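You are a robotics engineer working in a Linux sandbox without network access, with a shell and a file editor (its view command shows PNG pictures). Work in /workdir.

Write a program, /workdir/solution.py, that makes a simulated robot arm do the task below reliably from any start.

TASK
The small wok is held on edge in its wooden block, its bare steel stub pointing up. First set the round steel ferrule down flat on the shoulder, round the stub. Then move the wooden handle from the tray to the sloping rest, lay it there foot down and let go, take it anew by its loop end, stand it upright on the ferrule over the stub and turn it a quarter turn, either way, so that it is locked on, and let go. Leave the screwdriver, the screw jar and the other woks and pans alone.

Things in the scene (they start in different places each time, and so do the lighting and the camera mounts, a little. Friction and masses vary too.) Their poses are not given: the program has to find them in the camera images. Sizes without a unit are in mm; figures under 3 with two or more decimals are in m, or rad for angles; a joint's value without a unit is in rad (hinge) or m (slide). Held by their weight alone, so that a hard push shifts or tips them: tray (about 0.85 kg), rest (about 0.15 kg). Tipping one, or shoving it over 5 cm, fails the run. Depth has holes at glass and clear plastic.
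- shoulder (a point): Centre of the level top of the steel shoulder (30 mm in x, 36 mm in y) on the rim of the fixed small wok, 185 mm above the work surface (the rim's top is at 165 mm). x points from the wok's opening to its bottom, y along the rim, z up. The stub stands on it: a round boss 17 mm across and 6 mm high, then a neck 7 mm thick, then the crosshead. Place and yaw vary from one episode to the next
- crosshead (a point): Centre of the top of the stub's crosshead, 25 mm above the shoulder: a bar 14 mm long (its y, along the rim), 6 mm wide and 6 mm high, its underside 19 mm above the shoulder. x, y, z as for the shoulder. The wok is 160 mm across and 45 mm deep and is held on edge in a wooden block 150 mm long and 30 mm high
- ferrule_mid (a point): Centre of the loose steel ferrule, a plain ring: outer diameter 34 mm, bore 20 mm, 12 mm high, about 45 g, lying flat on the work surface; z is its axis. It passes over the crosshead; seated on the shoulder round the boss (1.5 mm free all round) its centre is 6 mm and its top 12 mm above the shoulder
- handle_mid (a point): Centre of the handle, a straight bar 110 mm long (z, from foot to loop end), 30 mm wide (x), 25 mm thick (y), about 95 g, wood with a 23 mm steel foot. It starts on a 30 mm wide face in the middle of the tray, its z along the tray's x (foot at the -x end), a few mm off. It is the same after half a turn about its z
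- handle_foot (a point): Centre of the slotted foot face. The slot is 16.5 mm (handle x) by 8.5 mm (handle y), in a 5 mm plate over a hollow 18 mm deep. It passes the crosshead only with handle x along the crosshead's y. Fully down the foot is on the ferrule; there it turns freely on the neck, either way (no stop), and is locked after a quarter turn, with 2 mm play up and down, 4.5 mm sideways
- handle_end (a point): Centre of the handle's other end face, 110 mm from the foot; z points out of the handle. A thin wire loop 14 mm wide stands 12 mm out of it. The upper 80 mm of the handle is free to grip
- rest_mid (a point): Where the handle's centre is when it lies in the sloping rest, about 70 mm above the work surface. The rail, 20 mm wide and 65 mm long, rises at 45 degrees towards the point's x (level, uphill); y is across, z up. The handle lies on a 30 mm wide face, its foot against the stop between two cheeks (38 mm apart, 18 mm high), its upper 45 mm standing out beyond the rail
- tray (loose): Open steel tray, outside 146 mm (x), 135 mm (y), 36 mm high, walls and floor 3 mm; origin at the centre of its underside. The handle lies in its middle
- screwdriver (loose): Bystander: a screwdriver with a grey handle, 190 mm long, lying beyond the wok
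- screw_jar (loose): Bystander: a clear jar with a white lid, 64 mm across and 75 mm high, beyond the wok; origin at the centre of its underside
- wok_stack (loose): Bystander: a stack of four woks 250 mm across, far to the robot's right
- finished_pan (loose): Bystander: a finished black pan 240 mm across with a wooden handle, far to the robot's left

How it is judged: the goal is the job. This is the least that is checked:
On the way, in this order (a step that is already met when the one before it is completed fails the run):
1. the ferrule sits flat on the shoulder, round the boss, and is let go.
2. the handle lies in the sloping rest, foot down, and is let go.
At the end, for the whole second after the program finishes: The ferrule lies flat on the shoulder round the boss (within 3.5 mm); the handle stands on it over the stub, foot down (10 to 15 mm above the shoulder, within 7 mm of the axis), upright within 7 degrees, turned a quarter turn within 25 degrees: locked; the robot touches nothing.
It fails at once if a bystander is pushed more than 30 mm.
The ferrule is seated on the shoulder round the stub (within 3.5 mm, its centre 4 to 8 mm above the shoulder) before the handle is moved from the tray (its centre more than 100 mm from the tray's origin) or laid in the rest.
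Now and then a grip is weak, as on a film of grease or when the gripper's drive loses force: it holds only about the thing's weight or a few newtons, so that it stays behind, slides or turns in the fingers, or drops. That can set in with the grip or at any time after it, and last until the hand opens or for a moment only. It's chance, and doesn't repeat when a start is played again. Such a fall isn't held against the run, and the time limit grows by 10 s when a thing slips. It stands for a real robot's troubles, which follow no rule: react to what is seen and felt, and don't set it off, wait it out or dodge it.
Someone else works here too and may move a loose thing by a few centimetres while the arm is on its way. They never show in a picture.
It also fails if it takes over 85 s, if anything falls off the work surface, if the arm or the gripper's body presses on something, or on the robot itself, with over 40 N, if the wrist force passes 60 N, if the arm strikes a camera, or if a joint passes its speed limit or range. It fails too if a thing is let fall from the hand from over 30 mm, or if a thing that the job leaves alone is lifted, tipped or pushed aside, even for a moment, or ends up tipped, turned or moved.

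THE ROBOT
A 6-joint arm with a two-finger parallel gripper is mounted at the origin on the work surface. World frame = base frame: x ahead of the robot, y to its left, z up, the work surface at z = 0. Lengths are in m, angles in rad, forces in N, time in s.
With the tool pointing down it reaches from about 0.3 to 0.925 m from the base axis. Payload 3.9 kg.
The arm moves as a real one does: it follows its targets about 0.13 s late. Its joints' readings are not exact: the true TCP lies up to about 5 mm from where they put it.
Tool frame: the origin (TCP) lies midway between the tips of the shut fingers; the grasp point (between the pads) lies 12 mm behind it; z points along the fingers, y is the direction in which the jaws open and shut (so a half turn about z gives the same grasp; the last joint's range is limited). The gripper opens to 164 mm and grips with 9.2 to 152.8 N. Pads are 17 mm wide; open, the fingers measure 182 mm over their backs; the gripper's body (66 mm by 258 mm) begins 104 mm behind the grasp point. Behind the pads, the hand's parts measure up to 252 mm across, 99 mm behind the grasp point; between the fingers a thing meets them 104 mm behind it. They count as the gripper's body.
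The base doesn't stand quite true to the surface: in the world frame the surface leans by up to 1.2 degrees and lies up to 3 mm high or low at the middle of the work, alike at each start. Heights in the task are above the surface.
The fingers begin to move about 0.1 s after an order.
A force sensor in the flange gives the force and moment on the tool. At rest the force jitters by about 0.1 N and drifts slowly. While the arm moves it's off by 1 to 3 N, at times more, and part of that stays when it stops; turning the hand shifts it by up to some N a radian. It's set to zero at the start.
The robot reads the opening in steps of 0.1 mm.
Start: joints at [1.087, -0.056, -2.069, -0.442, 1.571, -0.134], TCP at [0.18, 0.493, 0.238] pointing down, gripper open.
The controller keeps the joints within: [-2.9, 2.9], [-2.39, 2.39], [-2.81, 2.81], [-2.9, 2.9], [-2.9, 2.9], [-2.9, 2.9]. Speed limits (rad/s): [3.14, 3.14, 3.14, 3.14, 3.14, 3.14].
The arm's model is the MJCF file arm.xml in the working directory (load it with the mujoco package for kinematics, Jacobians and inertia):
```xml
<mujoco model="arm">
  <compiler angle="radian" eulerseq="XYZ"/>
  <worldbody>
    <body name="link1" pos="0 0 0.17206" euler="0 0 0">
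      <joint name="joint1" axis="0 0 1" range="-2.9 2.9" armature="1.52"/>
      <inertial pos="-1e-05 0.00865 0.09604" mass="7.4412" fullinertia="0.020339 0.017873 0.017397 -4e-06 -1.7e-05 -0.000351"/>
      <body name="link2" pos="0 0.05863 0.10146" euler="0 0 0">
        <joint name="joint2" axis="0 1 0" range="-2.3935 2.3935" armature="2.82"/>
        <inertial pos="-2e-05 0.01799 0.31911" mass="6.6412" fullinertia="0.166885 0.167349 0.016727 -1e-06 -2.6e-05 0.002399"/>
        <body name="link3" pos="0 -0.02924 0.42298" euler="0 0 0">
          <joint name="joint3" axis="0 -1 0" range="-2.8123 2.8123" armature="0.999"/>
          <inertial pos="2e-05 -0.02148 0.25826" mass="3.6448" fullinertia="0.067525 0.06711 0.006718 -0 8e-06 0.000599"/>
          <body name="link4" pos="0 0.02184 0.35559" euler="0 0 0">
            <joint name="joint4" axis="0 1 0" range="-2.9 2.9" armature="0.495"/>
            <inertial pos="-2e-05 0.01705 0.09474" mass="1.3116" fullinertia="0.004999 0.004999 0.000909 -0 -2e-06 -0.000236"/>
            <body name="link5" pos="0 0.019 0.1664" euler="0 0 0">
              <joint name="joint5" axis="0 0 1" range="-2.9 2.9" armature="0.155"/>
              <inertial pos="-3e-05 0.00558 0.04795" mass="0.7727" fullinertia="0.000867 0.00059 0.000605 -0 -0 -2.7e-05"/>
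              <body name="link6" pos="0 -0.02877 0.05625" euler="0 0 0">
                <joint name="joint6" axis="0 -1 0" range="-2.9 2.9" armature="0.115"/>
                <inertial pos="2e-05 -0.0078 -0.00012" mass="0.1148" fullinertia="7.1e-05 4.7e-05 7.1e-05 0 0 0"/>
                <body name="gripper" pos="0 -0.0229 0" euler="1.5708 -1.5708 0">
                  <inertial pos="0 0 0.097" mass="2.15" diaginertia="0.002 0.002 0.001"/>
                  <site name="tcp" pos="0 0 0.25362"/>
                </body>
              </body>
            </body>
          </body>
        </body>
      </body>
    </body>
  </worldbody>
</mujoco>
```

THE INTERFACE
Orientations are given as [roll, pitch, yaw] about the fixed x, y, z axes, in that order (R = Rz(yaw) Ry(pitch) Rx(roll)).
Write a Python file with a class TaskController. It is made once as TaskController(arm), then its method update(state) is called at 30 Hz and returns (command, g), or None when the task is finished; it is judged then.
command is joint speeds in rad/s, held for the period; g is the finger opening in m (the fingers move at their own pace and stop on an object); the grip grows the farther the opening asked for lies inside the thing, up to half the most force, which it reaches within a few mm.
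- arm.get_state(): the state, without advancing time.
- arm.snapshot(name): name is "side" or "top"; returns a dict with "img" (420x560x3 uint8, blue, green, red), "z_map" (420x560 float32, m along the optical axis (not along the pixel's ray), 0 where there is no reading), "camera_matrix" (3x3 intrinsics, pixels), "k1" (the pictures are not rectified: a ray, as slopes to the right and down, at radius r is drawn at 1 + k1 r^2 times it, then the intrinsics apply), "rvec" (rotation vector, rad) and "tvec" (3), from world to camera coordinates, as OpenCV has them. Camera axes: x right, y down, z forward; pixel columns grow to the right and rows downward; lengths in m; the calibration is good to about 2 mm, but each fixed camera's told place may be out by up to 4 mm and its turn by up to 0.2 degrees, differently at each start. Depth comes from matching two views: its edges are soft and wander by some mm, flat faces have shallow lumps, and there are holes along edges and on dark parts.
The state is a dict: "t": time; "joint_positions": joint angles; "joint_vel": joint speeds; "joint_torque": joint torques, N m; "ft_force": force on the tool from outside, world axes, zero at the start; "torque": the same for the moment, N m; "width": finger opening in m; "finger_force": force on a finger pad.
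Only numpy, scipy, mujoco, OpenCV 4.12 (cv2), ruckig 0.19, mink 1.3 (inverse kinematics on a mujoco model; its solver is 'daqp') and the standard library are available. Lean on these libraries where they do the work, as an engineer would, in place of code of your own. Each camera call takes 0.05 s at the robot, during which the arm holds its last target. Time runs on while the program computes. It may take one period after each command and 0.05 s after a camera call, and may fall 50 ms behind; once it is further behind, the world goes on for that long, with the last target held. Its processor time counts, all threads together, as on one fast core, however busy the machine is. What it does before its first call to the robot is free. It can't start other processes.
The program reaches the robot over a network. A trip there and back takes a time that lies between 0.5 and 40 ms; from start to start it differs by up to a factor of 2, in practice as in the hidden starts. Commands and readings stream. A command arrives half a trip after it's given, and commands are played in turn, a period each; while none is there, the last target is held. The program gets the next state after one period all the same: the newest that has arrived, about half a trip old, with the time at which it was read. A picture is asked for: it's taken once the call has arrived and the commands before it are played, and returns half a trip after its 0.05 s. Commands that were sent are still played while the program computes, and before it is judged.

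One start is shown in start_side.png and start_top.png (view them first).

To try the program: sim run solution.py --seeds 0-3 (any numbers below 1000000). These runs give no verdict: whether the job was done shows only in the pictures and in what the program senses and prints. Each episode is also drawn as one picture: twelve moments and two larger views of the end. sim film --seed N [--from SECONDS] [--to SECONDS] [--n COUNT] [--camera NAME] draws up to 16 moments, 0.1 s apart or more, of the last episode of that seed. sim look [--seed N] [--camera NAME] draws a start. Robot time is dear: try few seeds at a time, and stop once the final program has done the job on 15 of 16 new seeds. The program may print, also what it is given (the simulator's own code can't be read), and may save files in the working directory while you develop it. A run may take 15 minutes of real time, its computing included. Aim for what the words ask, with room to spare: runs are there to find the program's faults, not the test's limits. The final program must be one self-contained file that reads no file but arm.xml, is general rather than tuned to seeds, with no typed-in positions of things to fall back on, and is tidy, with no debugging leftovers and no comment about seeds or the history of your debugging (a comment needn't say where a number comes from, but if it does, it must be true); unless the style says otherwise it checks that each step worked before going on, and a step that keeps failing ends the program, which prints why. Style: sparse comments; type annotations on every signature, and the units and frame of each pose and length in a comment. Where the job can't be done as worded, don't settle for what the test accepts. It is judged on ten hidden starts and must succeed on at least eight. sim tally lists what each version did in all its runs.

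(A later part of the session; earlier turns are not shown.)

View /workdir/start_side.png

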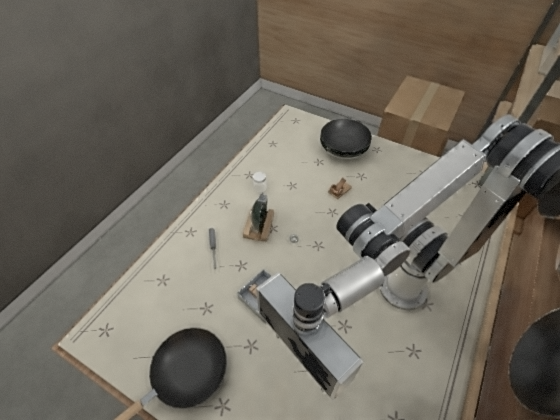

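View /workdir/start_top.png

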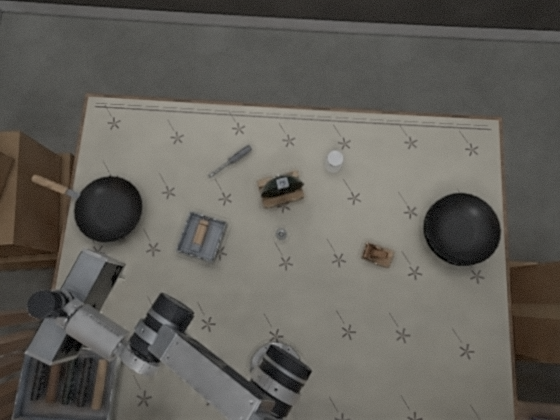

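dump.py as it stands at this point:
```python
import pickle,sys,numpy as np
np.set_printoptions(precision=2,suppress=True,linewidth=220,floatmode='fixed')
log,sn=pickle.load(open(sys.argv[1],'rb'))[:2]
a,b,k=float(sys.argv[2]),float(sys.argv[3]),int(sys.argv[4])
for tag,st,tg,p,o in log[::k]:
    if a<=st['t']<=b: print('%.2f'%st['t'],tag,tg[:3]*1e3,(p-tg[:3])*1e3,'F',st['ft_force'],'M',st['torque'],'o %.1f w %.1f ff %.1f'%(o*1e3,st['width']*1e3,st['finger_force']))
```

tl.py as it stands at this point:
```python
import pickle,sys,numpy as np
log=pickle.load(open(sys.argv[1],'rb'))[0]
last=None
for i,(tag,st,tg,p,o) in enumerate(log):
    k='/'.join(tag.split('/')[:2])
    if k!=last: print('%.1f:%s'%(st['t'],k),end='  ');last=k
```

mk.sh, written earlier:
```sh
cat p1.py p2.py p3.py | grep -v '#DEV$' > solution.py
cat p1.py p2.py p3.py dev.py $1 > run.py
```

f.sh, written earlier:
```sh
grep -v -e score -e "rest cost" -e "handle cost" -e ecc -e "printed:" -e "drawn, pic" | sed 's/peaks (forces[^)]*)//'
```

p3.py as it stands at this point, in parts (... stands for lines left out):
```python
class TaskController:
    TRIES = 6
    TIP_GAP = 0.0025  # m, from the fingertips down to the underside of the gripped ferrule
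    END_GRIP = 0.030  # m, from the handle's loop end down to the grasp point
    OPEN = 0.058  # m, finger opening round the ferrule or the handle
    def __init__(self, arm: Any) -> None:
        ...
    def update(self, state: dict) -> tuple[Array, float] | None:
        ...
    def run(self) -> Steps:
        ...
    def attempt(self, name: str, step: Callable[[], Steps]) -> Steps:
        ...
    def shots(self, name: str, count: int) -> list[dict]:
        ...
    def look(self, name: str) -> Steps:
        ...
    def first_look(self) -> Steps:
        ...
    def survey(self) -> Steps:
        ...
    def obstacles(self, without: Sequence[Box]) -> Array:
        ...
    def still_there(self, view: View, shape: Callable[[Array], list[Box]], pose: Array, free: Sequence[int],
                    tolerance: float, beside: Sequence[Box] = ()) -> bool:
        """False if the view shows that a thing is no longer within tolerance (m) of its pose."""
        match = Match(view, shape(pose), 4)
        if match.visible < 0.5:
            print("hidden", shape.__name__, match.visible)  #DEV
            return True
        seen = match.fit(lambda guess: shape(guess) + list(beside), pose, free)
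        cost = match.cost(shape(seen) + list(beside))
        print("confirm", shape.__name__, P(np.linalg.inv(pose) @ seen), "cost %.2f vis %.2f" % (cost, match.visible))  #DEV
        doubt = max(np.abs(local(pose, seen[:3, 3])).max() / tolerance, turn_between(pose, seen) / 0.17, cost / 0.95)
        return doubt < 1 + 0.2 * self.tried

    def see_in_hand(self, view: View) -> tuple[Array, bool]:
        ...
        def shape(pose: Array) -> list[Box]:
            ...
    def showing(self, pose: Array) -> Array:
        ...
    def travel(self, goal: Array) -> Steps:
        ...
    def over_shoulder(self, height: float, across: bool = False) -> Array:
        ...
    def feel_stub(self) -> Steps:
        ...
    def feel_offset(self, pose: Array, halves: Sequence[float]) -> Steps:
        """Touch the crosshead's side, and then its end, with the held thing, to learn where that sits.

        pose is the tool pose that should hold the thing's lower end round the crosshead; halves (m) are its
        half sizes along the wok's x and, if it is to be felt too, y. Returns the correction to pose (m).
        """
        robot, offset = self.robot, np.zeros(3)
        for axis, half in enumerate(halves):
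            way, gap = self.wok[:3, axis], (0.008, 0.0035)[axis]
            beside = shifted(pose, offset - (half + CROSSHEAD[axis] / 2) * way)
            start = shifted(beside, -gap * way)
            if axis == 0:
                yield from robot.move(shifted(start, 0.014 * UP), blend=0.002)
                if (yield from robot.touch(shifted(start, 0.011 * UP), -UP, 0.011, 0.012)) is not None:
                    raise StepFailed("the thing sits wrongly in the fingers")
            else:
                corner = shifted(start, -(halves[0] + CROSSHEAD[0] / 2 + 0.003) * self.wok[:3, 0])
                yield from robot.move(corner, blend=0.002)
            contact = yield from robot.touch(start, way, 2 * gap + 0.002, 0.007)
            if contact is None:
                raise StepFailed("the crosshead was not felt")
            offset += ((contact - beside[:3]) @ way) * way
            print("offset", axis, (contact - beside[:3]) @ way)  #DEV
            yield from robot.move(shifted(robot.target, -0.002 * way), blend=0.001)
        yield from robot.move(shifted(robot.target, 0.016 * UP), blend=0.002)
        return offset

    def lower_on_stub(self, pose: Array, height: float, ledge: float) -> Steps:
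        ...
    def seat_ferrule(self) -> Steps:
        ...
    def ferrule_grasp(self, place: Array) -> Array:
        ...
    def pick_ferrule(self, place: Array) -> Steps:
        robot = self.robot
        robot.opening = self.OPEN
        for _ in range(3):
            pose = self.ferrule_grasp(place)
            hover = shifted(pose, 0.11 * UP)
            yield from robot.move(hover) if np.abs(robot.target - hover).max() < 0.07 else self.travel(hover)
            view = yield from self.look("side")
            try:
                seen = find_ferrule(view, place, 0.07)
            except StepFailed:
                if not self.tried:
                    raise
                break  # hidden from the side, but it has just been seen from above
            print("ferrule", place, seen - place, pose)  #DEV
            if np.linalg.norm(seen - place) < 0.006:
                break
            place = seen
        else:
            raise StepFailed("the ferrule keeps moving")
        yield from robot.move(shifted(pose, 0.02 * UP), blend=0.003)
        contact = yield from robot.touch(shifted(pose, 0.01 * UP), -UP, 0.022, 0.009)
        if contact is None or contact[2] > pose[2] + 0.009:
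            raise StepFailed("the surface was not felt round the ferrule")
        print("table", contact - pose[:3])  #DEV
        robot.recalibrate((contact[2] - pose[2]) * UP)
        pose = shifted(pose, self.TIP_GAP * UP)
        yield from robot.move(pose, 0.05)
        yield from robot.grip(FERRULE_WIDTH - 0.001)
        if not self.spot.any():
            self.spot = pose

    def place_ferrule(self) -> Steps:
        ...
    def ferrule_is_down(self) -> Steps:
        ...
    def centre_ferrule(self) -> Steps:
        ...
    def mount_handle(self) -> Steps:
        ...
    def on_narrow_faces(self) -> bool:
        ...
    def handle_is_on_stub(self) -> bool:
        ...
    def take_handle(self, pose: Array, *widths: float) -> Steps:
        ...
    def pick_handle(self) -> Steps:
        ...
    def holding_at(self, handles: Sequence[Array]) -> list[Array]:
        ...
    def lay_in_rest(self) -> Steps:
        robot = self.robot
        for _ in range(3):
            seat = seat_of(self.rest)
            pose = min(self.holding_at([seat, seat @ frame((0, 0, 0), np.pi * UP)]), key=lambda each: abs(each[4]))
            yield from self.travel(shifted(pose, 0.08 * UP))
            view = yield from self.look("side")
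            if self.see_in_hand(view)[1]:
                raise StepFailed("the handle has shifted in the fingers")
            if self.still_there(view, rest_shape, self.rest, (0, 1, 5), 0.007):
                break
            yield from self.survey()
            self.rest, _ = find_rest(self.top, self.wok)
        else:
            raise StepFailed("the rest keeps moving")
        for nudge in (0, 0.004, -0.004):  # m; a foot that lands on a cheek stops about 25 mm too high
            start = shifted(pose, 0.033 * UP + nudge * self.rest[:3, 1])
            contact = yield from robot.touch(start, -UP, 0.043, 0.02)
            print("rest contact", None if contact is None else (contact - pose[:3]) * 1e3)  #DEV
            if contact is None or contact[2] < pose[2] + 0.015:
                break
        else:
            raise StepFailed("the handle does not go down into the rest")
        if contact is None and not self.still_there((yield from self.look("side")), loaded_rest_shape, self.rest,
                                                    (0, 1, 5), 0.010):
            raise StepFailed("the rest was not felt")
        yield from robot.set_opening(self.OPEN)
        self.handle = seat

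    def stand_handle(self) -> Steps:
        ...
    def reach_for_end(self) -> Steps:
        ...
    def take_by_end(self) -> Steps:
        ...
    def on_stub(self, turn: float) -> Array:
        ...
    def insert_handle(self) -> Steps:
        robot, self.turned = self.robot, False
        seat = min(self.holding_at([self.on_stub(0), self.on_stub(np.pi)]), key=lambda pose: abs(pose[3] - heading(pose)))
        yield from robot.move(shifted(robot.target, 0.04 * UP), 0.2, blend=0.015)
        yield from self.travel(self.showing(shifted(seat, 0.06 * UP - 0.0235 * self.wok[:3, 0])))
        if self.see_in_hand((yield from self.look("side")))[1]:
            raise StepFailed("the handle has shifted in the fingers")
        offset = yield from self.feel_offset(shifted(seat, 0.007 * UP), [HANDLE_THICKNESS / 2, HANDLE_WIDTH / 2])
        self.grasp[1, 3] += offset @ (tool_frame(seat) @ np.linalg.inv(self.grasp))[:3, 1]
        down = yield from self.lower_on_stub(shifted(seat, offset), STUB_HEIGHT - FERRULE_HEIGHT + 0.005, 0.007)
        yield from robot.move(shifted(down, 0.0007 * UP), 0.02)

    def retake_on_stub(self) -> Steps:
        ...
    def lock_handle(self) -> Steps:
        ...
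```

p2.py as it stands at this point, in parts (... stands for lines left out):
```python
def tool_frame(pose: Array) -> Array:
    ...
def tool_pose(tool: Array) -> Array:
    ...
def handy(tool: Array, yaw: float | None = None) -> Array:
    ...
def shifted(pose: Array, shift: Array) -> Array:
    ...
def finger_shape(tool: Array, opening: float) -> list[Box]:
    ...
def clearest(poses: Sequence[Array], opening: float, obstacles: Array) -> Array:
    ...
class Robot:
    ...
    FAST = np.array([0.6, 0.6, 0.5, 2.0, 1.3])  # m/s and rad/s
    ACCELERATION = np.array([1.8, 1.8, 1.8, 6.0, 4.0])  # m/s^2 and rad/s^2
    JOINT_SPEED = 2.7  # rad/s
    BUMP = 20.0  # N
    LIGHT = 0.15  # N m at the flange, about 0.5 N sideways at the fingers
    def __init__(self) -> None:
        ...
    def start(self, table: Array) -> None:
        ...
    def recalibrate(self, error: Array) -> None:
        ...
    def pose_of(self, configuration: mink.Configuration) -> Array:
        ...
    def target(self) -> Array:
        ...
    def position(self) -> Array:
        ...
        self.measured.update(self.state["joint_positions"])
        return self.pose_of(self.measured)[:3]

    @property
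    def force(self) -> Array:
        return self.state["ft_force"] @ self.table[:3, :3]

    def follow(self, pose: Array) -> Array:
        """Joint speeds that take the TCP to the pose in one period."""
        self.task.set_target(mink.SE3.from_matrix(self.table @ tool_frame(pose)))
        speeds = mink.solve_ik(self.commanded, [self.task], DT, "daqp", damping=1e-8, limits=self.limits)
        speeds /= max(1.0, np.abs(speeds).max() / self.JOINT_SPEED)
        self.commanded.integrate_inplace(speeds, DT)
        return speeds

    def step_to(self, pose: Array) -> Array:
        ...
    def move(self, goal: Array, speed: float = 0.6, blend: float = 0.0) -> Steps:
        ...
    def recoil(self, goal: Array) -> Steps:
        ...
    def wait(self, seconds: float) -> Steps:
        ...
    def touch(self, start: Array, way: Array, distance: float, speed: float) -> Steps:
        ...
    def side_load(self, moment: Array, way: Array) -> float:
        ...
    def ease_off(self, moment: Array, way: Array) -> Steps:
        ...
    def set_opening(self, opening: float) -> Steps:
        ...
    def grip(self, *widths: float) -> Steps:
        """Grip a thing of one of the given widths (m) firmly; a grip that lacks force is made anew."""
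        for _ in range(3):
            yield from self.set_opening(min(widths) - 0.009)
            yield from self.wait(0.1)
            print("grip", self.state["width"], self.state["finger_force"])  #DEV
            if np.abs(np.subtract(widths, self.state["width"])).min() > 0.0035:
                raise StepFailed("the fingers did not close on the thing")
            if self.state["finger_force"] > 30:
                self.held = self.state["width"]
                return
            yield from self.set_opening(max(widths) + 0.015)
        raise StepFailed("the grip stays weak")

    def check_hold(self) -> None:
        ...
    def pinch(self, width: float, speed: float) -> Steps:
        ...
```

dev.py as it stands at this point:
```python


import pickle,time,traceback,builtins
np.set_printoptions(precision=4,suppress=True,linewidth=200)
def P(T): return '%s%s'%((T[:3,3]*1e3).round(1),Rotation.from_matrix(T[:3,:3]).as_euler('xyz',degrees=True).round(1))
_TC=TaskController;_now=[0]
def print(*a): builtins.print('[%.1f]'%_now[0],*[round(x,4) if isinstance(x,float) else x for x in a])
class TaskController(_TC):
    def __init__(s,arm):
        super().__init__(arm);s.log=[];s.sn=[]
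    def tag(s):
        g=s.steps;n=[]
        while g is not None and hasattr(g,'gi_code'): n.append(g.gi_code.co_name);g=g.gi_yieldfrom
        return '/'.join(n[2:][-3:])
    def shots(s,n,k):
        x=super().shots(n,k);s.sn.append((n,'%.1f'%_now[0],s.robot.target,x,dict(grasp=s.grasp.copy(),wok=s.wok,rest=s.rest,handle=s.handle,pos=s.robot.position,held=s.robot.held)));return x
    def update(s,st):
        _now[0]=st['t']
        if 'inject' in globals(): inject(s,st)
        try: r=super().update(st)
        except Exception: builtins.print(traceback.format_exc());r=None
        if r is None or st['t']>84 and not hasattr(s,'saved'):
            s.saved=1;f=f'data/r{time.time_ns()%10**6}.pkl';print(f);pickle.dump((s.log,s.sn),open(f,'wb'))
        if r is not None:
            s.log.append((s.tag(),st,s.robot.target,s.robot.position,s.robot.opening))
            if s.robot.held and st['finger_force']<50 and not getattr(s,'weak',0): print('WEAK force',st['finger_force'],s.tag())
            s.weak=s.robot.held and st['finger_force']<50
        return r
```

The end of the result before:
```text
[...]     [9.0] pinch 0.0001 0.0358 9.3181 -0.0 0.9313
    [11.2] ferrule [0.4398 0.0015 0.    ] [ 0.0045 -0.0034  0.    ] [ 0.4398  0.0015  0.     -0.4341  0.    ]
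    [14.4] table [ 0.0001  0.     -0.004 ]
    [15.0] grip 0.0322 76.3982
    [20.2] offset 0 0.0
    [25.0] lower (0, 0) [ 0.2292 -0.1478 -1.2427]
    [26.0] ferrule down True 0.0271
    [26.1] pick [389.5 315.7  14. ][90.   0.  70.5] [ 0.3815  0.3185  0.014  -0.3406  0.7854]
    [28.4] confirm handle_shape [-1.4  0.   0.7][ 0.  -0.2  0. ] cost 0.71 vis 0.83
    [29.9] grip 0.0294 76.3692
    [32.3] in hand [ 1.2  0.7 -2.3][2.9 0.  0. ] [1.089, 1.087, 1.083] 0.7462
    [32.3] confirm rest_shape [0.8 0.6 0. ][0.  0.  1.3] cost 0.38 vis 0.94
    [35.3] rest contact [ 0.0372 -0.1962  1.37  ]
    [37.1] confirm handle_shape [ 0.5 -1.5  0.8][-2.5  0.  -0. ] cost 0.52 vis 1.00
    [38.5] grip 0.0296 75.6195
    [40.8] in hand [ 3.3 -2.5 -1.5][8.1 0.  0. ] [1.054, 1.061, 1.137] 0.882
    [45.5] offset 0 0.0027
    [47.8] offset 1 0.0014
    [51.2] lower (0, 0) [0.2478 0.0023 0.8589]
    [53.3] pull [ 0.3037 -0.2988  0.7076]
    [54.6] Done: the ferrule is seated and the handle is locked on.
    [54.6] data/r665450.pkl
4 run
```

```bash
cd /workdir; python dump.py data/r646168.pkl 33.3 37.2 5|cut -c1-175; python dump.py data/r247987.pkl 29.5 30.2 1|cut -c1-175; cat > pk.py <<'E'
import pickle,sys,numpy as np
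for f in sys.argv[1:]:
    log=pickle.load(open(f,'rb'))[0];F=np.array([l[1]['ft_force'] for l in log]);n=np.linalg.norm(F,axis=1);out=[]
    while n.max()>15:
        i=n.argmax();out.append('%.1fs %.0fN %s'%(log[i][1]['t'],n[i],log[i-3][0]));n[max(i-30,0):i+30]=0
    print(f,out)
E
python pk.py data/r{646168,500193,247987,665450}.pkl; python tl.py data/r665450.pkl
```

```text
33.45 lay_in_rest/travel/move [ 383.50 -296.81  145.52] [ 3.88  3.57 14.21] F [10.36  9.34 -2.56] M [ 0.37 -0.50  0.17] o 16.0 w 29.4 ff 76.3
33.62 lay_in_rest/look/wait [ 383.39 -296.81  145.41] [1.24 1.00 2.27] F [ 9.89 10.16 -3.55] M [ 0.58 -0.45  0.14] o 16.0 w 29.5 ff 57.3
33.78 lay_in_rest/touch/move [ 383.39 -296.81  145.28] [0.89 0.08 1.18] F [10.11 10.21 -2.56] M [ 0.56 -0.46  0.13] o 16.0 w 29.4 ff 76.4
34.21 lay_in_rest/touch/move [ 383.39 -296.81  127.91] [ 0.75 -0.55 16.24] F [ 9.82 10.22 -0.53] M [ 0.51 -0.43  0.13] o 16.0 w 29.4 ff 76.4
34.38 lay_in_rest/touch/move [ 383.39 -296.81  103.46] [ 0.75 -0.57 22.56] F [10.08  9.92 -2.90] M [ 0.55 -0.45  0.13] o 16.0 w 29.4 ff 76.4
34.54 lay_in_rest/touch/wait [ 383.39 -296.81   98.41] [ 0.14 -0.18  6.13] F [ 9.87 10.65 -4.76] M [ 0.60 -0.49  0.12] o 16.0 w 29.4 ff 76.4
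34.71 lay_in_rest/touch/wait [ 383.39 -296.81   98.41] [ 0.34 -0.34  1.02] F [10.20 10.49 -3.11] M [ 0.56 -0.47  0.13] o 16.0 w 29.4 ff 76.4
34.88 mount_handle/lay_in_rest/touch [ 383.30 -296.73   97.75] [ 0.65 -0.57  1.49] F [10.02 10.44 -2.84] M [ 0.56 -0.46  0.13] o 16.0 w 29.4 ff 76.4
35.04 mount_handle/lay_in_rest/touch [ 383.09 -296.54   94.41] [ 0.75 -0.67  3.53] F [10.10 10.34 -2.61] M [ 0.56 -0.47  0.13] o 16.0 w 29.4 ff 76.4
35.21 mount_handle/lay_in_rest/touch [ 382.99 -296.45   91.08] [ 0.51 -0.51  3.59] F [ 9.98 10.50 -2.63] M [ 0.56 -0.48  0.13] o 16.0 w 29.4 ff 76.4
35.38 mount_handle/lay_in_rest/touch [ 382.97 -296.41   87.75] [ 0.43 -0.45  3.57] F [ 9.71 10.15 -2.47] M [ 0.56 -0.46  0.12] o 16.0 w 29.4 ff 76.4
35.54 mount_handle/lay_in_rest/touch [ 382.97 -296.40   84.41] [ 0.41 -0.45  3.56] F [10.44 10.11 -2.39] M [ 0.56 -0.47  0.13] o 16.0 w 29.4 ff 76.4
35.71 mount_handle/lay_in_rest/touch [ 382.98 -296.39   81.08] [ 0.40 -0.45  3.57] F [ 9.93 10.34 -2.99] M [ 0.56 -0.47  0.13] o 16.0 w 29.4 ff 76.4
35.88 mount_handle/lay_in_rest/touch [ 382.98 -296.38   77.75] [ 0.41 -0.45  3.58] F [10.20 10.04 -2.57] M [ 0.56 -0.47  0.12] o 16.0 w 29.4 ff 76.4
36.04 mount_handle/lay_in_rest/touch [ 382.98 -296.38   74.41] [ 0.43 -0.44  3.58] F [10.03 10.29 -2.50] M [ 0.57 -0.47  0.12] o 16.0 w 29.4 ff 76.4
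36.21 mount_handle/lay_in_rest/touch [ 382.97 -296.38   71.08] [ 0.43 -0.43  3.57] F [ 9.99 10.49 -2.57] M [ 0.55 -0.46  0.14] o 16.0 w 29.4 ff 76.4
36.38 mount_handle/lay_in_rest/touch [ 382.97 -296.38   67.75] [ 0.45 -0.42  3.57] F [10.47 10.36 -2.39] M [ 0.56 -0.46  0.13] o 16.0 w 29.4 ff 76.4
36.54 touch/recoil/wait [ 382.96 -296.38   70.43] [ 1.04 -1.11 -1.58] F [ 9.10 12.25  9.05] M [0.48 0.48 0.02] o 16.0 w 29.4 ff 76.4
36.71 lay_in_rest/set_opening/wait [ 382.96 -296.38   70.43] [-0.39  0.01 -1.10] F [10.02 10.15 -2.73] M [ 0.57 -0.46  0.12] o 58.0 w 29.4 ff 76.4
36.88 lay_in_rest/set_opening/wait [ 382.96 -296.38   70.43] [-0.08 -0.15 -0.13] F [10.01 10.14 -1.62] M [ 0.49 -0.41  0.13] o 58.0 w 43.2 ff 0.0
37.04 take_by_end/reach_for_end/move [ 382.96 -296.38   71.50] [ 0.22 -0.29 -0.81] F [10.03 10.11 -1.70] M [ 0.50 -0.42  0.13] o 58.0 w 57.3 ff 0.0
29.52 lay_in_rest/travel/move [421.63 274.57  15.08] [ 0.67  0.30 -0.64] F [0.04 1.07 2.78] M [ 0.42 -1.32 -0.00] o 16.0 w 29.4 ff 76.4
29.55 lay_in_rest/travel/move [421.63 274.57  17.59] [ 0.66  0.29 -3.16] F [-0.31  1.14  2.53] M [ 0.43 -1.33 -0.01] o 16.0 w 29.4 ff 76.4
29.58 lay_in_rest/travel/move [421.63 274.57  22.09] [ 0.67  0.30 -7.66] F [-0.11  0.90  2.58] M [ 0.44 -1.34 -0.01] o 16.0 w 29.4 ff 76.4
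29.62 lay_in_rest/travel/move [421.63 274.57  28.59] [  0.51   0.22 -14.04] F [ 1.02  1.19 -1.63] M [ 0.68 -2.00  0.00] o 16.0 w 29.4 ff 76.4
29.65 lay_in_rest/travel/move [421.63 274.57  37.09] [ -0.19  -0.07 -21.64] F [-0.51  1.30 -3.51] M [ 0.71 -2.05 -0.00] o 16.0 w 29.4 ff 76.4
29.68 lay_in_rest/travel/move [421.63 274.57  47.59] [ -0.97  -0.39 -29.88] F [-0.97  1.34 -4.75] M [ 0.72 -2.05 -0.00] o 16.0 w 29.4 ff 76.4
29.72 lay_in_rest/travel/move [421.63 274.57  60.09] [ -1.42  -0.55 -38.44] F [-0.66 -0.06 -5.09] M [ 0.69 -2.11  0.06] o 16.0 w 29.5 ff 57.2
29.75 lay_in_rest/travel/move [421.63 274.57  74.28] [ -1.53  -0.54 -46.90] F [-1.18  0.17 -4.68] M [ 0.73 -2.12 -0.01] o 16.0 w 29.9 ff 18.1
29.78 lay_in_rest/travel/move [421.63 274.57  89.41] [ -1.47  -0.43 -54.50] F [-0.79  1.09 -3.64] M [ 0.71 -2.02  0.01] o 16.0 w 30.0 ff 9.7
29.82 lay_in_rest/travel/move [421.63 274.57 104.67] [ -1.39  -0.29 -60.43] F [-0.26  1.72 -2.35] M [ 0.69 -2.00  0.00] o 16.0 w 29.9 ff 8.3
29.85 lay_in_rest/travel/move [421.63 274.57 119.27] [ -1.23  -0.09 -63.97] F [-0.55  1.67 -2.83] M [ 0.68 -1.93  0.01] o 16.0 w 28.9 ff 5.9
29.88 wait [421.63 274.57 132.40] [ -0.98   0.15 -64.64] F [-0.34  1.55 -1.00] M [ 0.61 -1.76 -0.01] o 16.0 w 22.3 ff 0.0
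29.92 wait [421.63 274.57 143.58] [ -0.63   0.46 -62.37] F [-0.88  1.90 -1.15] M [ 0.57 -1.70 -0.01] o 16.0 w 19.2 ff 0.0
29.95 wait [421.63 274.57 152.76] [ -0.28   0.77 -57.76] F [-0.35  1.81  1.50] M [ 0.52 -1.59 -0.01] o 16.0 w 17.5 ff 0.0
29.98 wait [421.63 274.57 159.94] [  0.08   1.07 -51.40] F [-0.53  1.07  3.54] M [ 0.51 -1.52 -0.00] o 16.0 w 16.8 ff 0.0
30.02 wait [421.63 274.57 165.12] [  0.36   1.31 -43.89] F [-0.56  1.37  4.81] M [ 0.49 -1.45  0.01] o 16.0 w 16.4 ff 0.0
30.05 wait [421.63 274.57 168.29] [  0.54   1.48 -35.63] F [0.24 1.06 5.25] M [ 0.48 -1.40 -0.01] o 16.0 w 16.2 ff 0.0
30.08 wait [421.63 274.57 169.68] [  0.61   1.57 -27.15] F [0.18 1.61 3.78] M [ 0.46 -1.36  0.01] o 16.0 w 16.1 ff 0.0
30.12 wait [421.63 274.57 169.99] [  0.60   1.62 -19.33] F [0.42 1.30 4.65] M [ 0.45 -1.36 -0.00] o 16.0 w 16.0 ff 0.0
30.15 wait [421.63 274.57 170.00] [  0.54   1.62 -13.02] F [0.93 1.17 3.22] M [ 0.45 -1.36  0.01] o 16.0 w 16.0 ff 0.0
30.18 survey/set_opening/wait [421.63 274.57 170.00] [ 0.44  1.59 -8.47] F [0.84 1.24 3.33] M [ 0.47 -1.39 -0.00] o 45.0 w 16.0 ff 0.0
data/r646168.pkl ['4.5s 30N feel_stub/pinch/recoil', '15.0s 30N seat_ferrule/pick_ferrule/touch', '36.5s 18N mount_handle/lay_in_rest/touch', '37.5s 16N take_by_end/reach_for_end/move', '34.5s 16N lay_in_rest/touch/move', '56.0s 15N mount_handle/lock_handle/move']
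data/r500193.pkl ['13.9s 26N seat_ferrule/pick_ferrule/touch', '4.4s 17N feel_stub/pinch/wait']
data/r247987.pkl ['13.8s 31N seat_ferrule/pick_ferrule/touch', '4.5s 26N feel_stub/pinch/wait']
data/r665450.pkl ['14.3s 33N seat_ferrule/pick_ferrule/touch']
0.0:first_look/wait  0.7:feel_stub/travel  1.9:feel_stub/move  2.5:feel_stub/pinch  4.5:pinch/recoil  4.6:feel_stub/pinch  5.2:feel_stub/set_opening  5.7:feel_stub/move  6.9:feel_stub/pinch  8.3:pinch/recoil  8.4:feel_stub/pinch  9.0:feel_stub/set_opening  9.4:pick_ferrule/travel  10.9:pick_ferrule/look  11.2:seat_ferrule/pick_ferrule  11.8:pick_ferrule/touch  12.5:seat_ferrule/pick_ferrule  14.2:pick_ferrule/touch  14.3:touch/recoil  14.4:seat_ferrule/pick_ferrule  14.5:grip/set_opening  14.9:pick_ferrule/grip  15.0:place_ferrule/travel  16.3:place_ferrule/feel_offset  16.5:feel_offset/touch  17.0:place_ferrule/feel_offset  18.0:feel_offset/touch  18.4:place_ferrule/feel_offset  19.6:feel_offset/touch  19.7:touch/recoil  19.8:feel_offset/touch  20.2:place_ferrule/feel_offset  20.5:place_ferrule/lower_on_stub  20.8:lower_on_stub/touch  21.3:place_ferrule/lower_on_stub  24.8:lower_on_stub/touch  24.9:touch/recoil  25.0:seat_ferrule/place_ferrule  25.1:place_ferrule/set_opening  25.4:seat_ferrule/ferrule_is_down  25.7:ferrule_is_down/set_opening  26.0:seat_ferrule/ferrule_is_down  26.1:pick_handle/travel  28.1:pick_handle/look  28.4:mount_handle/pick_handle  29.0:pick_handle/take_handle  29.4:grip/set_opening  29.8:take_handle/grip  29.9:lay_in_rest/travel  32.1:lay_in_rest/look  32.3:lay_in_rest/touch  33.4:mount_handle/lay_in_rest  35.1:lay_in_rest/touch  35.2:touch/recoil  35.3:lay_in_rest/set_opening  35.6:take_by_end/reach_for_end  36.9:take_by_end/look  37.1:mount_handle/take_by_end  37.6:take_by_end/take_handle  38.0:grip/set_opening  38.4:take_handle/grip  38.5:mount_handle/insert_handle  38.7:insert_handle/travel  40.6:insert_handle/look  40.8:insert_handle/feel_offset  41.4:feel_offset/touch  41.9:insert_handle/feel_offset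  42.9:feel_offset/touch  43.3:insert_handle/feel_offset  44.9:feel_offset/touch  45.0:touch/recoil  45.1:feel_offset/touch  45.5:insert_handle/feel_offset  45.9:feel_offset/touch  46.5:insert_handle/feel_offset  47.3:feel_offset/touch  47.4:touch/recoil  47.5:feel_offset/touch  47.8:insert_handle/feel_offset  48.1:insert_handle/lower_on_stub  48.4:lower_on_stub/touch  48.9:insert_handle/lower_on_stub  51.1:lower_on_stub/touch  51.1:touch/recoil  51.2:mount_handle/insert_handle  51.3:mount_handle/lock_handle  52.7:lock_handle/touch  53.0:mount_handle/lock_handle  53.2:lock_handle/touch  53.2:touch/recoil  53.3:mount_handle/lock_handle  53.5:lock_handle/set_opening  53.9:mount_handle/lock_handle
```

```bash
cd /workdir; sed -i 's/-UP, 0.022, 0.009)/-UP, 0.022, 0.007)/' p3.py
cat > inj.py <<'E'

import os
def fulltag(s):
    g=s.steps;n=[]
    while g is not None and hasattr(g,'gi_code'): n.append(g.gi_code.co_name);g=g.gi_yieldfrom
    return '/'.join(n)
SC={'fer_transit':(lambda t,p,s:'place_ferrule/travel' in t and p[2]>.15,12,.040),
 'han_transit':(lambda t,p,s:'lay_in_rest/travel' in t and p[1]<.15,12,.036),
 'han_late':(lambda t,p,s:'insert_handle/travel' in t and p[1]>-.22,12,.036),
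 'han_swing':(lambda t,p,s:'insert_handle/travel' in t and p[2]>.16,3,.0302),
 'han_swing1':(lambda t,p,s:'lay_in_rest/travel' in t and p[1]<-.1,2,.0302),
 'fer_stub':(lambda t,p,s:'place_ferrule/lower_on_stub' in t and p[2]<.205,12,.040),
 'han_stub':(lambda t,p,s:'insert_handle/lower_on_stub' in t and p[2]<.271,12,.036),
 'fer_side':(lambda t,p,s:'place_ferrule/feel_offset' in t and p[2]<.206,12,.040),
 'han_hover':(lambda t,p,s:'insert_handle/feel_offset' in t,12,.036),
 'han_resthover':(lambda t,p,s:'lay_in_rest/look' in t,12,.036)}
_B=TaskController
class TaskController(_B):
    def __init__(s,arm):
        super().__init__(arm);s.left=None
        for i,n in enumerate(LIST):
            try: os.close(os.open(f'data/lock{i}',os.O_CREAT|os.O_EXCL));s.sc=n;break
            except FileExistsError: pass
    def update(s,st):
        r=super().update(st);c,n,g=SC[s.sc]
        if r and s.left is None and s.robot.held and c(fulltag(s),s.robot.position,s): s.left=n;print('INJECT',s.sc)
        if r and s.left: s.left-=1;return r[0],g
        return r
E
cat > inj.sh <<'E'
rm -f data/lock*; sh mk.sh inj.py; echo "LIST='$2'.split()" >> run.py; sim run run.py --seeds $1 | tee last.txt | sh f.sh | grep -v -e pinch -e wok
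E
sh inj.sh 12-15 "fer_transit han_transit han_swing fer_stub"
```

```text
seed 12: ran (67.75 s, 1.92 s of it while the program computed)
  : {'wrist_N': 15.08, 'joint_speed': 0.86}
    [10.2] ferrule [0.4373 0.0874 0.    ] [ 0.0022 -0.0022  0.    ] [ 0.4373  0.0874  0.     -0.3861  0.    ]
    [13.6] table [ 0.      0.0001 -0.0025]
    [14.2] grip 0.0323 76.3975
    [19.0] offset 0 -0.0026
    [21.6] INJECT fer_stub
    [21.7] WEAK force 1.0684 place_ferrule/lower_on_stub/touch
    [22.2] 22.2 s: could not seat the ferrule: the thing slipped out of the fingers.
    [28.4] centre 0.0326 24.1607
    [30.7] centre 0.0326 24.3796
    [31.8] ferrule down True 0.027
    [31.9] pick [411.2 276.9  14. ][90.   0.  69.6] [ 0.4033  0.2799  0.014  -0.3552  0.7854]
    [34.1] confirm handle_shape [ 1.2  0.  -0.6][ 0.  -2.9  0. ] cost 0.77 vis 0.84
    [35.6] grip 0.0295 76.0052
    [37.9] in hand [-0.  -2.1  3.3][-3.8  0.   0. ] [1.201, 1.204, 1.184] 0.7769
    [37.9] confirm rest_shape [-0.1 -0.3  0. ][ 0.   0.  -0.2] cost 0.49 vis 0.94
    [41.0] rest contact [ 0.212  -0.0732  0.1004]
    [42.9] confirm handle_shape [-3.7 -0.2  6.1][ 1.4  0.  -0. ] cost 0.61 vis 1.00
    [44.2] grip 0.0296 57.2001
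    [44.3] WEAK force 18.0888 mount_handle/insert_handle/move
    [44.6] 44.6 s: could not mount the handle: the thing slipped out of the fingers.
    [50.8] confirm handle_shape [1.3 0.7 1.1][-1.2  0.  -0. ] cost 0.56 vis 1.00
    [52.2] grip 0.0298 75.4179
    [54.4] in hand [ 3.5 -1.7  1. ][7.5 0.  0. ] [1.116, 1.138, 1.185] 0.8595
    [57.9] offset 0 -0.0056
    [59.8] offset 1 -0.0021
    [63.0] lower (0, 0) [ 0.1974 -0.0267  2.6331]
    [65.1] pull [0.0186 0.8552 0.4449]
    [66.5] Done: the ferrule is seated and the handle is locked on.
    [66.5] data/r954098.pkl
seed 13: stopped at 72.17 s: the program stopped with an error, or used up its computing time (72.17 s, 1.8 s of it while the program computed)
  : {'wrist_N': 27.12, 'joint_speed': 0.86}; upsets: ['ferrule was moved 32 mm at 10.1 s']
    Traceback (most recent call last):
      File "/workdir/run.py", line 1186, in update
        r=super().update(st);c,n,g=SC[s.sc]
      File "/workdir/run.py", line 1156, in update
        s.saved=1;f=f'data/r{time.time_ns()%10**6}.pkl';print(f);pickle.dump((s.log,s.sn),open(f,'wb'))
                                                                 ~~~~~~~~~~~^^^^^^^^^^^^^^^^^^^^^^^^^^^
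    OSError: [Errno 27] File too large
    [11.1] ferrule [ 0.4443 -0.0756  0.    ] [-0.0171 -0.0273  0.    ] [ 0.4443 -0.0756  0.     -0.4602  0.    ]
    [11.9] ferrule [ 0.4272 -0.1029  0.    ] [ 0.0002 -0.0004  0.    ] [ 0.4272 -0.1029  0.     -0.488   0.    ]
    [15.3] table [ 0.0001  0.     -0.0027]
    [15.9] grip 0.0325 76.3997
    [21.4] offset 0 0.0013
    [26.2] lower (0, 0) [ 0.1605  0.1374 -1.5818]
    [27.2] ferrule down True 0.0271
    [27.3] pick [387.5 321.3  14. ][90.   0.  60.7] [ 0.3801  0.3255  0.014  -0.5118  0.7854]
    [29.5] confirm handle_shape [ 1.   0.  -0.5][ 0.  -0.1  0. ] cost 0.63 vis 0.85
    [31.0] grip 0.0294 76.312
    [33.4] in hand [-0.1 -0.8 -1.3][-1.8  0.  -0. ] [1.245, 1.248, 1.246] 0.8088
    [33.4] confirm rest_shape [-1.7  2.   0. ][0. 0. 0.] cost 0.34 vis 0.90
    [36.4] rest contact [ 0.1195 -0.1562  1.3911]
    [38.3] confirm handle_shape [ 0.  -1.5  1.4][9.9 0.  0. ] cost 0.64 vis 1.00
    [38.3] 38.3 s: could not mount the handle: the handle is not where it was let go.
    [44.2] confirm handle_shape [ 2.5 -0.  -0.3][ 3.5  0.  -0. ] cost 0.72 vis 1.00
    [45.6] grip 0.0295 76.3878
    [46.2] INJECT han_swing
    [46.4] WEAK force 3.8213 insert_handle/travel/move
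    [47.9] in hand [ -0.9 -13.1 -16.4][-3.2  0.   0. ] [1.107, 1.065, 1.161] 0.8797
    [47.9] 47.9 s: could not mount the handle: the handle has shifted in the fingers.
    [49.8] in hand [  1.7 -10.6 -17. ][-5.7  0.  -0. ] [1.35, 1.322, 1.298] 0.8321
    [50.7] in hand [1.1 0.  0.7][0.9 0.  0. ] [1.203, 1.2, 1.205] 0.8211
    [53.9] stand [ 0.2854 -0.1368  0.5902] [ 0.434  -0.1069  0.0858 -0.5236 -0.0832]
    [55.1] confirm handle_shape [2.6 1.6 0.4][4.1 0.  0. ] cost 0.54 vis 0.96
    [56.6] grip 0.0295 76.3955
    [58.5] in hand [ 1.1 -1.8  2.9][-0.5  0.   0. ] [1.013, 1.046, 1.117] 0.8809
    [62.9] offset 0 0.0016
    [64.9] offset 1 -0.0
    [68.5] lower (0, 0) [ 0.0391  0.0047 -1.2169]
    [70.9] pull [-0.5925 -0.0034  1.3296]
    [72.2] Done: the ferrule is seated and the handle is locked on.
    [72.2] data/r163416.pkl
seed 14: ran (72.54 s, 1.61 s of it while the program computed)
  : {'wrist_N': 16.07, 'joint_speed': 0.78}
    [11.1] ferrule [0.4278 0.0331 0.    ] [-0.0028 -0.0015  0.    ] [ 0.4278  0.0331  0.     -0.4148  0.    ]
    [14.4] table [ 0.0001  0.     -0.0024]
    [15.0] grip 0.032 76.3983
    [15.6] INJECT fer_transit
    [15.8] WEAK force 0.8932 place_ferrule/travel/move
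    [16.3] 16.3 s: could not seat the ferrule: the thing slipped out of the fingers.
    [20.7] ferrule [0.4504 0.0381 0.    ] [-0.001  -0.0004  0.    ] [ 0.4504  0.0381  0.     -0.3878  0.    ]
    [23.8] table [ 0.      0.0001 -0.0001]
    [24.4] grip 0.0323 76.3992
    [29.9] offset 0 0.0013
    [34.6] lower (0, 0) [ 0.0239 -0.0582 -1.4574]
    [35.7] ferrule down True 0.0271
    [35.8] pick [442.2 305.6  14. ][ 90.    0.  103.4] [0.4339 0.3037 0.014  0.2339 0.7854]
    [38.0] confirm handle_shape [-0.1  0.  -3.4][ 0.  -0.1  0. ] cost 0.72 vis 0.76
    [39.5] grip 0.0295 76.4036
    [39.6] WEAK force 24.0927 lay_in_rest/travel/move
    [39.9] 39.9 s: could not mount the handle: the thing slipped out of the fingers.
    [42.3] pick [442. 306.  14.][ 90.    0.  103.1] [0.4338 0.3041 0.014  0.2288 0.7854]
    [44.4] confirm handle_shape [ 0.7  0.  -2.8][0.  0.8 0. ] cost 0.70 vis 0.76
    [46.0] grip 0.0295 76.3984
    [48.7] in hand [0.  0.2 2.6][4.7 0.  0. ] [0.927, 0.919, 0.933] 0.6524
    [48.7] confirm rest_shape [1.6 2.2 0. ][0.  0.  1.1] cost 0.41 vis 0.98
    [51.7] rest contact [ 0.0057 -0.0803  0.6161]
    [53.6] confirm handle_shape [ 0.4 -0.6  0.9][ 5.  0. -0.] cost 0.61 vis 1.00
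    [55.0] grip 0.0296 75.7525
    [57.6] in hand [-4.3  2.5  0.1][-1.7  0.  -0. ] [0.788, 0.898, 0.852] 0.8969
    [62.3] offset 0 0.0027
    [64.5] offset 1 0.0012
    [67.8] lower (0, 0) [0.172  0.0316 1.4012]
    [69.9] pull [ 0.3806 -0.5188  0.8626]
    [71.2] Done: the ferrule is seated and the handle is locked on.
    [71.2] data/r313221.pkl
seed 15: ran (65.42 s, 2.58 s of it while the program computed)
  : {'wrist_N': 15.01, 'joint_speed': 0.71}
    [11.0] ferrule [ 0.4334 -0.0528  0.    ] [0.0034 0.0001 0.    ] [ 0.4334 -0.0528  0.     -0.4703  0.    ]
    [14.5] table [ 0.0001  0.0001 -0.0029]
    [15.1] grip 0.0322 76.3991
    [20.4] offset 0 0.0007
    [25.1] lower (0, 0) [ 0.0078  0.1308 -1.4635]
    [26.2] ferrule down True 0.0271
    [26.3] pick [436.7 286.5  14. ][90.  -0.  83.4] [ 0.4283  0.2875  0.014  -0.1149  0.7854]
    [28.5] confirm handle_shape [-1.9  0.   1.3][0.  0.7 0. ] cost 0.74 vis 0.82
    [30.0] grip 0.0294 76.2882
    [31.1] INJECT han_transit
    [31.2] WEAK force 0.0 lay_in_rest/travel/move
    [31.7] 31.7 s: could not mount the handle: the thing slipped out of the fingers.
    [34.8] pick [430.8 -75.6  14. ][90.   0.  41.6] [ 0.4252 -0.0693  0.014  -0.844   0.7854]
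    [37.5] confirm handle_shape [ 3.   0.  -0.3][0.  0.7 0. ] cost 0.27 vis 0.91
    [39.1] grip 0.0294 76.393
    [41.1] in hand [-0.8 -1.2 -0.2][-1.4  0.   0. ] [1.288, 1.308, 1.312] 0.8126
    [41.1] confirm rest_shape [-0.4  3.2  0. ][ 0.   0.  -0.9] cost 0.37 vis 0.91
    [44.3] rest contact [ 0.2795 -0.1758  2.848 ]
    [46.1] confirm handle_shape [-0.4 -0.3  2.2][ 2.6  0.  -0. ] cost 0.55 vis 1.00
    [47.6] grip 0.0296 76.0275
    [49.9] in hand [-2.2  2.2  0.7][ 4.5  0.  -0. ] [1.035, 1.156, 1.059] 0.9011
    [54.6] offset 0 0.0029
    [56.8] offset 1 0.0009
    [60.3] lower (0, 0) [ 0.1043 -0.0169  0.081 ]
    [62.4] pull [ 0.3161 -0.17    0.6924]
    [63.7] Done: the ferrule is seated and the handle is locked on.
    [63.7] data/r636983.pkl
4 run
```

```bash
cd /workdir; python - <<'E'
s=open('p3.py').read()
s=s.replace('''        doubt = max(np.abs(local(pose, seen[:3, 3])).max() / tolerance, turn_between(pose, seen) / 0.17, cost / 0.95)
        return doubt < 1 + 0.2 * self.tried''','''        shift = max(np.abs(local(pose, seen[:3, 3])).max(), 0.04 * turn_between(pose, seen))  # m
        return max(shift / tolerance, cost) < 1 + 0.2 * self.tried''')
s=s.replace("(0.008, 0.0035)[axis]","(0.008, 0.0045)[axis]")
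s=s.replace('''        if self.see_in_hand((yield from self.look("side")))[1]:
            raise StepFailed("the handle has shifted in the fingers")
''','''        view = yield from self.look("side")
        if not robot.firm or self.see_in_hand(view)[1]:
            raise StepFailed("the handle is loose or has shifted in the fingers")
''')
open('p3.py','w').write(s)
s=open('p2.py').read()
s=s.replace('''if self.state["finger_force"] > 30:''','if self.firm:').replace('''    def follow(''','''    @property
    def firm(self) -> bool:
        return self.state["finger_force"] > 60

    def follow(''',1)
open('p2.py','w').write(s)
s=open('dev.py').read()
s=s.replace("s.robot.target,x,dict","s.robot.target,[dict(x[0],z_map=mean_depth(x),img=np.mean([a['img'] for a in x],0).round().astype('u1'))],dict")
open('dev.py','w').write(s)
E
rm -f data/r163416.pkl; sh inj.sh 16-21 "han_late han_stub fer_side han_hover han_swing1 han_resthover"
```

```text
seed 16: ran (74.93 s, 1.93 s of it while the program computed)
  : {'wrist_N': 15.57, 'joint_speed': 0.86}; upsets: ['ferrule was moved 20 mm at 3.0 s']
    [11.2] ferrule [ 0.4439 -0.0736  0.    ] [ 0.0218 -0.0051  0.    ] [ 0.4439 -0.0736  0.     -0.4791  0.    ]
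    [12.0] ferrule [ 0.4657 -0.0787  0.    ] [-0.0007  0.0006  0.    ] [ 0.4657 -0.0787  0.     -0.4593  0.    ]
    [15.5] table [ 0.     -0.0001 -0.0027]
    [16.1] grip 0.0322 76.3982
    [21.6] offset 0 0.0019
    [26.4] lower (0, 0) [ 0.0269  0.1703 -1.4604]
    [27.4] ferrule down True 0.0271
    [27.5] pick [435.3 264.7  14. ][ 90.    0.  112.8] [0.4274 0.2614 0.014  0.3974 0.7854]
    [29.7] confirm handle_shape [-1.5  0.   0.7][0.  2.2 0. ] cost 0.64 vis 0.76
    [31.2] grip 0.0295 76.3479
    [33.7] in hand [-1.3 -0.4  0.8][ 1.1  0.  -0. ] [1.399, 1.402, 1.439] 0.809
    [33.7] confirm rest_shape [1.4 0.9 0. ][ 0.   0.  -1.2] cost 0.42 vis 0.92
    [36.8] rest contact [ 0.1082 -0.0501 -1.3637]
    [38.7] confirm handle_shape [-0.7 -1.1  2.7][ 0.7  0.  -0. ] cost 0.49 vis 1.00
    [40.0] grip 0.0296 76.1243
    [41.3] INJECT han_late
    [41.4] WEAK force 0.0 insert_handle/travel/move
    [41.9] 41.9 s: could not mount the handle: the thing slipped out of the fingers.
    [44.2] pick [ 563.4 -145.3   14. ][90.   0.  77.8] [ 0.5674 -0.1462  0.0109 -0.2136 -0.3491]
    [46.9] confirm handle_shape [-0.2  0.   0.4][0.  0.1 0. ] cost 0.32 vis 0.73
    [48.4] grip 0.0293 76.3956
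    [50.6] in hand [-2.4 -1.2 -0.3][ 0.7  0.  -0. ] [1.371, 1.371, 1.442] 0.6377
    [50.6] hidden rest_shape 0.0276
    [53.4] rest contact [ 0.1052 -0.1267  3.313 ]
    [56.2] confirm handle_shape [-0.7 -2.8  6.5][1.8 0.  0. ] cost 0.60 vis 1.00
    [57.5] grip 0.0296 75.8433
    [59.8] in hand [-1.3  6.   3.1][-0.8  0.   0. ] [1.021, 1.048, 1.016] 0.8843
    [64.3] offset 0 0.0023
    [66.6] offset 1 0.0011
    [70.1] lower (0, 0) [ 0.1022 -0.0242 -0.2382]
    [72.2] pull [ 0.3364 -0.3202  0.7336]
    [73.6] Done: the ferrule is seated and the handle is locked on.
    [73.6] data/r375836.pkl
seed 17: ran (68.89 s, 1.74 s of it while the program computed)
  : {'wrist_N': 17.26, 'joint_speed': 0.69}
    [11.6] ferrule [0.4392 0.0278 0.    ] [ 0.0004 -0.0056  0.    ] [ 0.4392  0.0278  0.     -0.4145  0.    ]
    [15.3] table [ 0.0001  0.0001 -0.0043]
    [15.9] grip 0.0323 76.3984
    [16.0] WEAK force 26.6629 place_ferrule/travel/move
    [19.0] INJECT fer_side
    [19.6] 19.6 s: could not seat the ferrule: the thing slipped out of the fingers.
    [27.5] table [ 0.      0.0001 -0.0003]
    [28.1] grip 0.0317 76.3394
    [33.2] offset 0 -0.0001
    [38.0] lower (0, 0) [ 0.1871  0.0208 -1.2547]
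    [39.1] ferrule down True 0.0271
    [39.2] pick [392.3 298.7  14. ][90.   0.  95.3] [0.3839 0.2979 0.014  0.0922 0.7854]
    [41.3] confirm handle_shape [ 2.3  0.  -0.8][0.  0.6 0. ] cost 0.58 vis 0.76
    [42.8] grip 0.0295 76.3896
    [45.2] in hand [ 1.8 -1.7  0.6][ 2.  0. -0.] [1.277, 1.276, 1.279] 0.8042
    [45.2] confirm rest_shape [1.7 4.4 0. ][ 0.   0.  -1.2] cost 0.45 vis 0.95
    [48.3] rest contact [-0.0192 -0.1952  0.0166]
    [50.1] confirm handle_shape [0.5 1.1 2.3][7. 0. 0.] cost 0.61 vis 1.00
    [51.5] grip 0.0296 76.0635
    [53.8] in hand [ 0.3  1.5 -2. ][2.3 0.  0. ] [0.934, 0.967, 0.937] 0.9172
    [58.4] offset 0 0.0025
    [60.6] offset 1 0.0008
    [64.1] lower (0, 0) [ 0.1007 -0.0083  0.0767]
    [66.2] pull [ 0.3364 -0.1827  0.7528]
    [67.5] Done: the ferrule is seated and the handle is locked on.
    [67.5] data/r434298.pkl
seed 18: stopped at 47.06 s: the arm or the gripper's body pressed on something with over 40 N (47.06 s, 1.58 s of it while the program computed)
  : {'wrist_N': 20.99, 'joint_speed': 0.83}; upsets: ['ferrule was moved 35 mm at 10.6 s']
    [11.2] ferrule [0.4496 0.0347 0.    ] [0.034  0.0169 0.    ] [ 0.4496  0.0347  0.     -0.4051  0.    ]
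    [12.1] ferrule [0.4836 0.0517 0.    ] [ 0.0006 -0.0017  0.    ] [ 0.4836  0.0517  0.     -0.3601  0.    ]
    [15.1] table [ 0.0001 -0.      0.0002]
    [15.7] grip 0.0315 76.3926
    [21.5] offset 0 0.0045
    [26.3] lower (0, 0) [ 0.1178  0.0028 -1.3576]
    [27.3] ferrule down True 0.0271
    [27.4] pick [480.  305.6  14. ][90.   0.  92.7] [0.4715 0.3052 0.014  0.0472 0.7854]
    [29.6] confirm handle_shape [1.3 0.  0.7][0.  1.3 0. ] cost 0.64 vis 0.81
    [31.1] grip 0.0294 76.3767
    [33.5] in hand [-3.2  2.7 -2.6][-0.8  0.   0. ] [1.3, 1.301, 1.416] 0.8265
    [33.5] confirm rest_shape [-0.8 -2.   0. ][ 0.   0.  -2.1] cost 0.38 vis 0.91
    [36.5] rest contact [ 0.1751 -0.2824  1.5255]
    [38.4] confirm handle_shape [-1.6 -1.   2.7][2.7 0.  0. ] cost 0.58 vis 1.00
    [39.7] grip 0.0295 76.1661
    [41.9] in hand [-1.8  0.7 -0.2][ 0.3  0.  -0. ] [1.025, 1.044, 1.087] 0.8946
    [41.9] INJECT han_hover
    [42.3] WEAK force 0.0 insert_handle/feel_offset/move
    [43.1] 43.1 s: could not mount the handle: the thing slipped out of the fingers.
    [45.2] pick [434.2 125.   14. ][  90.    -0.  -106.5] [ 0.4423  0.1226  0.014  -0.2887 -0.7854]
seed 19: ran (57.5 s, 2.17 s of it while the program computed)
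  : {'wrist_N': 16.12, 'joint_speed': 0.71}
    [11.2] ferrule [ 0.4372 -0.0076  0.    ] [ 0.0022 -0.0034  0.    ] [ 0.4372 -0.0076  0.     -0.4358  0.    ]
    [14.7] table [ 0.     -0.0001 -0.0034]
    [15.3] grip 0.0318 76.2984
    [20.6] offset 0 0.0006
    [25.4] lower (0, 0) [ 0.0494  0.1219 -1.7126]
    [26.5] ferrule down True 0.0271
    [26.6] pick [411.9 313.5  14. ][90.   0.  92.4] [0.4034 0.3131 0.014  0.0427 0.7854]
    [28.8] confirm handle_shape [ 1.7  0.  -1.4][0.  1.9 0. ] cost 0.59 vis 0.79
    [30.3] grip 0.0294 76.3839
    [32.8] in hand [ 6.7 -3.4  0. ][ 3.3  0.  -0. ] [1.331, 1.346, 1.33] 0.7342
    [32.8] confirm rest_shape [1.8 2.4 0. ][0.  0.  2.7] cost 0.52 vis 0.96
    [35.8] rest contact [ 0.1995 -0.2092  0.8004]
    [37.6] confirm handle_shape [ 0.8 -1.3  5. ][2.2 0.  0. ] cost 0.59 vis 1.00
    [39.0] grip 0.0296 75.6447
    [41.4] in hand [-1.5  1.1 -0.2][1.2 0.  0. ] [0.982, 1.069, 1.009] 0.8869
    [46.0] offset 0 0.0029
    [48.5] offset 1 0.0015
    [51.3] INJECT han_stub
    [51.4] WEAK force 0.0 insert_handle/lower_on_stub/touch
    [52.0] lower (0, 0) [ 0.103   0.0244 -0.1205]
    [54.4] pull [-0.4518 -0.2746  1.2694]
    [55.7] Done: the ferrule is seated and the handle is locked on.
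    [55.7] data/r172671.pkl
seed 20: ran (56.21 s, 1.72 s of it while the program computed)
  : {'wrist_N': 25.12, 'joint_speed': 0.68}; upsets: ['ferrule was moved 26 mm at 3.8 s']
    [10.2] 10.2 s: could not feel for the stub: the fingers did not meet the shoulder.
    [19.1] 19.1 s: could not feel for the stub: the fingers did not meet the shoulder.
    [28.1] 28.1 s: could not feel for the stub: the fingers did not meet the shoulder.
    [37.0] 37.0 s: could not feel for the stub: the fingers did not meet the shoulder.
    [45.9] 45.9 s: could not feel for the stub: the fingers did not meet the shoulder.
    [54.9] 54.9 s: could not feel for the stub: the fingers did not meet the shoulder.
    [54.9] Giving up: 6 tries to feel for the stub failed.
    [54.9] data/r248669.pkl
seed 21: ran (72.4 s, 1.02 s of it while the program computed)
  : {'wrist_N': 21.09, 'joint_speed': 0.86}
    [10.5] ferrule [ 0.4325 -0.0573  0.    ] [ 0.0015 -0.0038  0.    ] [ 0.4325 -0.0573  0.     -0.4789  0.    ]
    [14.0] table [ 0.0001  0.0001 -0.0029]
    [14.6] grip 0.0316 76.3976
    [20.0] offset 0 0.0006
    [24.8] lower (0, 0) [ 0.1503  0.0207 -1.9043]
    [25.9] ferrule down True 0.0271
    [26.0] pick [448.2 321.3  14. ][90.   0.  67.6] [ 0.4404  0.3246  0.014  -0.391   0.7854]
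    [28.1] confirm handle_shape [-0.4  0.   0.2][ 0.  -1.5  0. ] cost 0.65 vis 0.85
    [29.6] grip 0.0294 76.2335
    [31.8] INJECT han_resthover
    [31.9] WEAK force 0.0 lay_in_rest/look/wait
    [32.1] in hand [ -2.3 -58.6 -33.4][-0.6  0.  -0. ] [1.587, 1.624, 2.034] 0.8111
    [32.1] 32.1 s: could not mount the handle: the handle has shifted in the fingers.
    [32.7] 32.7 s: could not mount the handle: the thing slipped out of the fingers.
    [35.8] pick [ 365.4 -265.8   14. ][ 90.   0. -68.] [ 0.3733 -0.2627  0.014   0.384  -0.7854]
    [38.6] confirm handle_shape [ 1.9  0.  -3.3][ 0.  -1.8  0. ] cost 0.73 vis 0.93
    [40.1] grip 0.0294 76.3836
    [42.0] in hand [-1.  -2.1 -0.3][0.7 0.  0. ] [1.368, 1.394, 1.393] 0.8047
    [42.0] confirm rest_shape [0.2 2.5 0. ][ 0.   0.  -3.4] cost 0.42 vis 0.92
    [44.9] rest contact [ 0.1471 -0.3295  3.5142]
    [46.8] confirm handle_shape [-0.  -1.3  3. ][9.5 0.  0. ] cost 0.60 vis 1.00
    [48.1] grip 0.0295 76.1751
    [48.1] WEAK force 32.1218 mount_handle/insert_handle/move
    [48.5] 48.5 s: could not mount the handle: the thing slipped out of the fingers.
    [54.2] confirm handle_shape [ 2.7 -2.8  2.9][9.5 0.  0. ] cost 0.77 vis 1.00
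    [55.5] grip 0.0296 57.2062
    [56.2] grip 0.0295 76.3959
    [58.5] in hand [1.6 0.  1.4][ 2.8  0.  -0. ] [1.21, 1.203, 1.217] 0.9027
    [62.0] offset 0 -0.0045
    [64.3] offset 1 -0.0003
    [67.6] lower (0, 0) [ 0.1516 -0.0188  1.3329]
    [69.8] pull [0.1349 0.1331 0.6522]
    [71.1] Done: the ferrule is seated and the handle is locked on.
    [71.1] data/r870291.pkl
6 run
```

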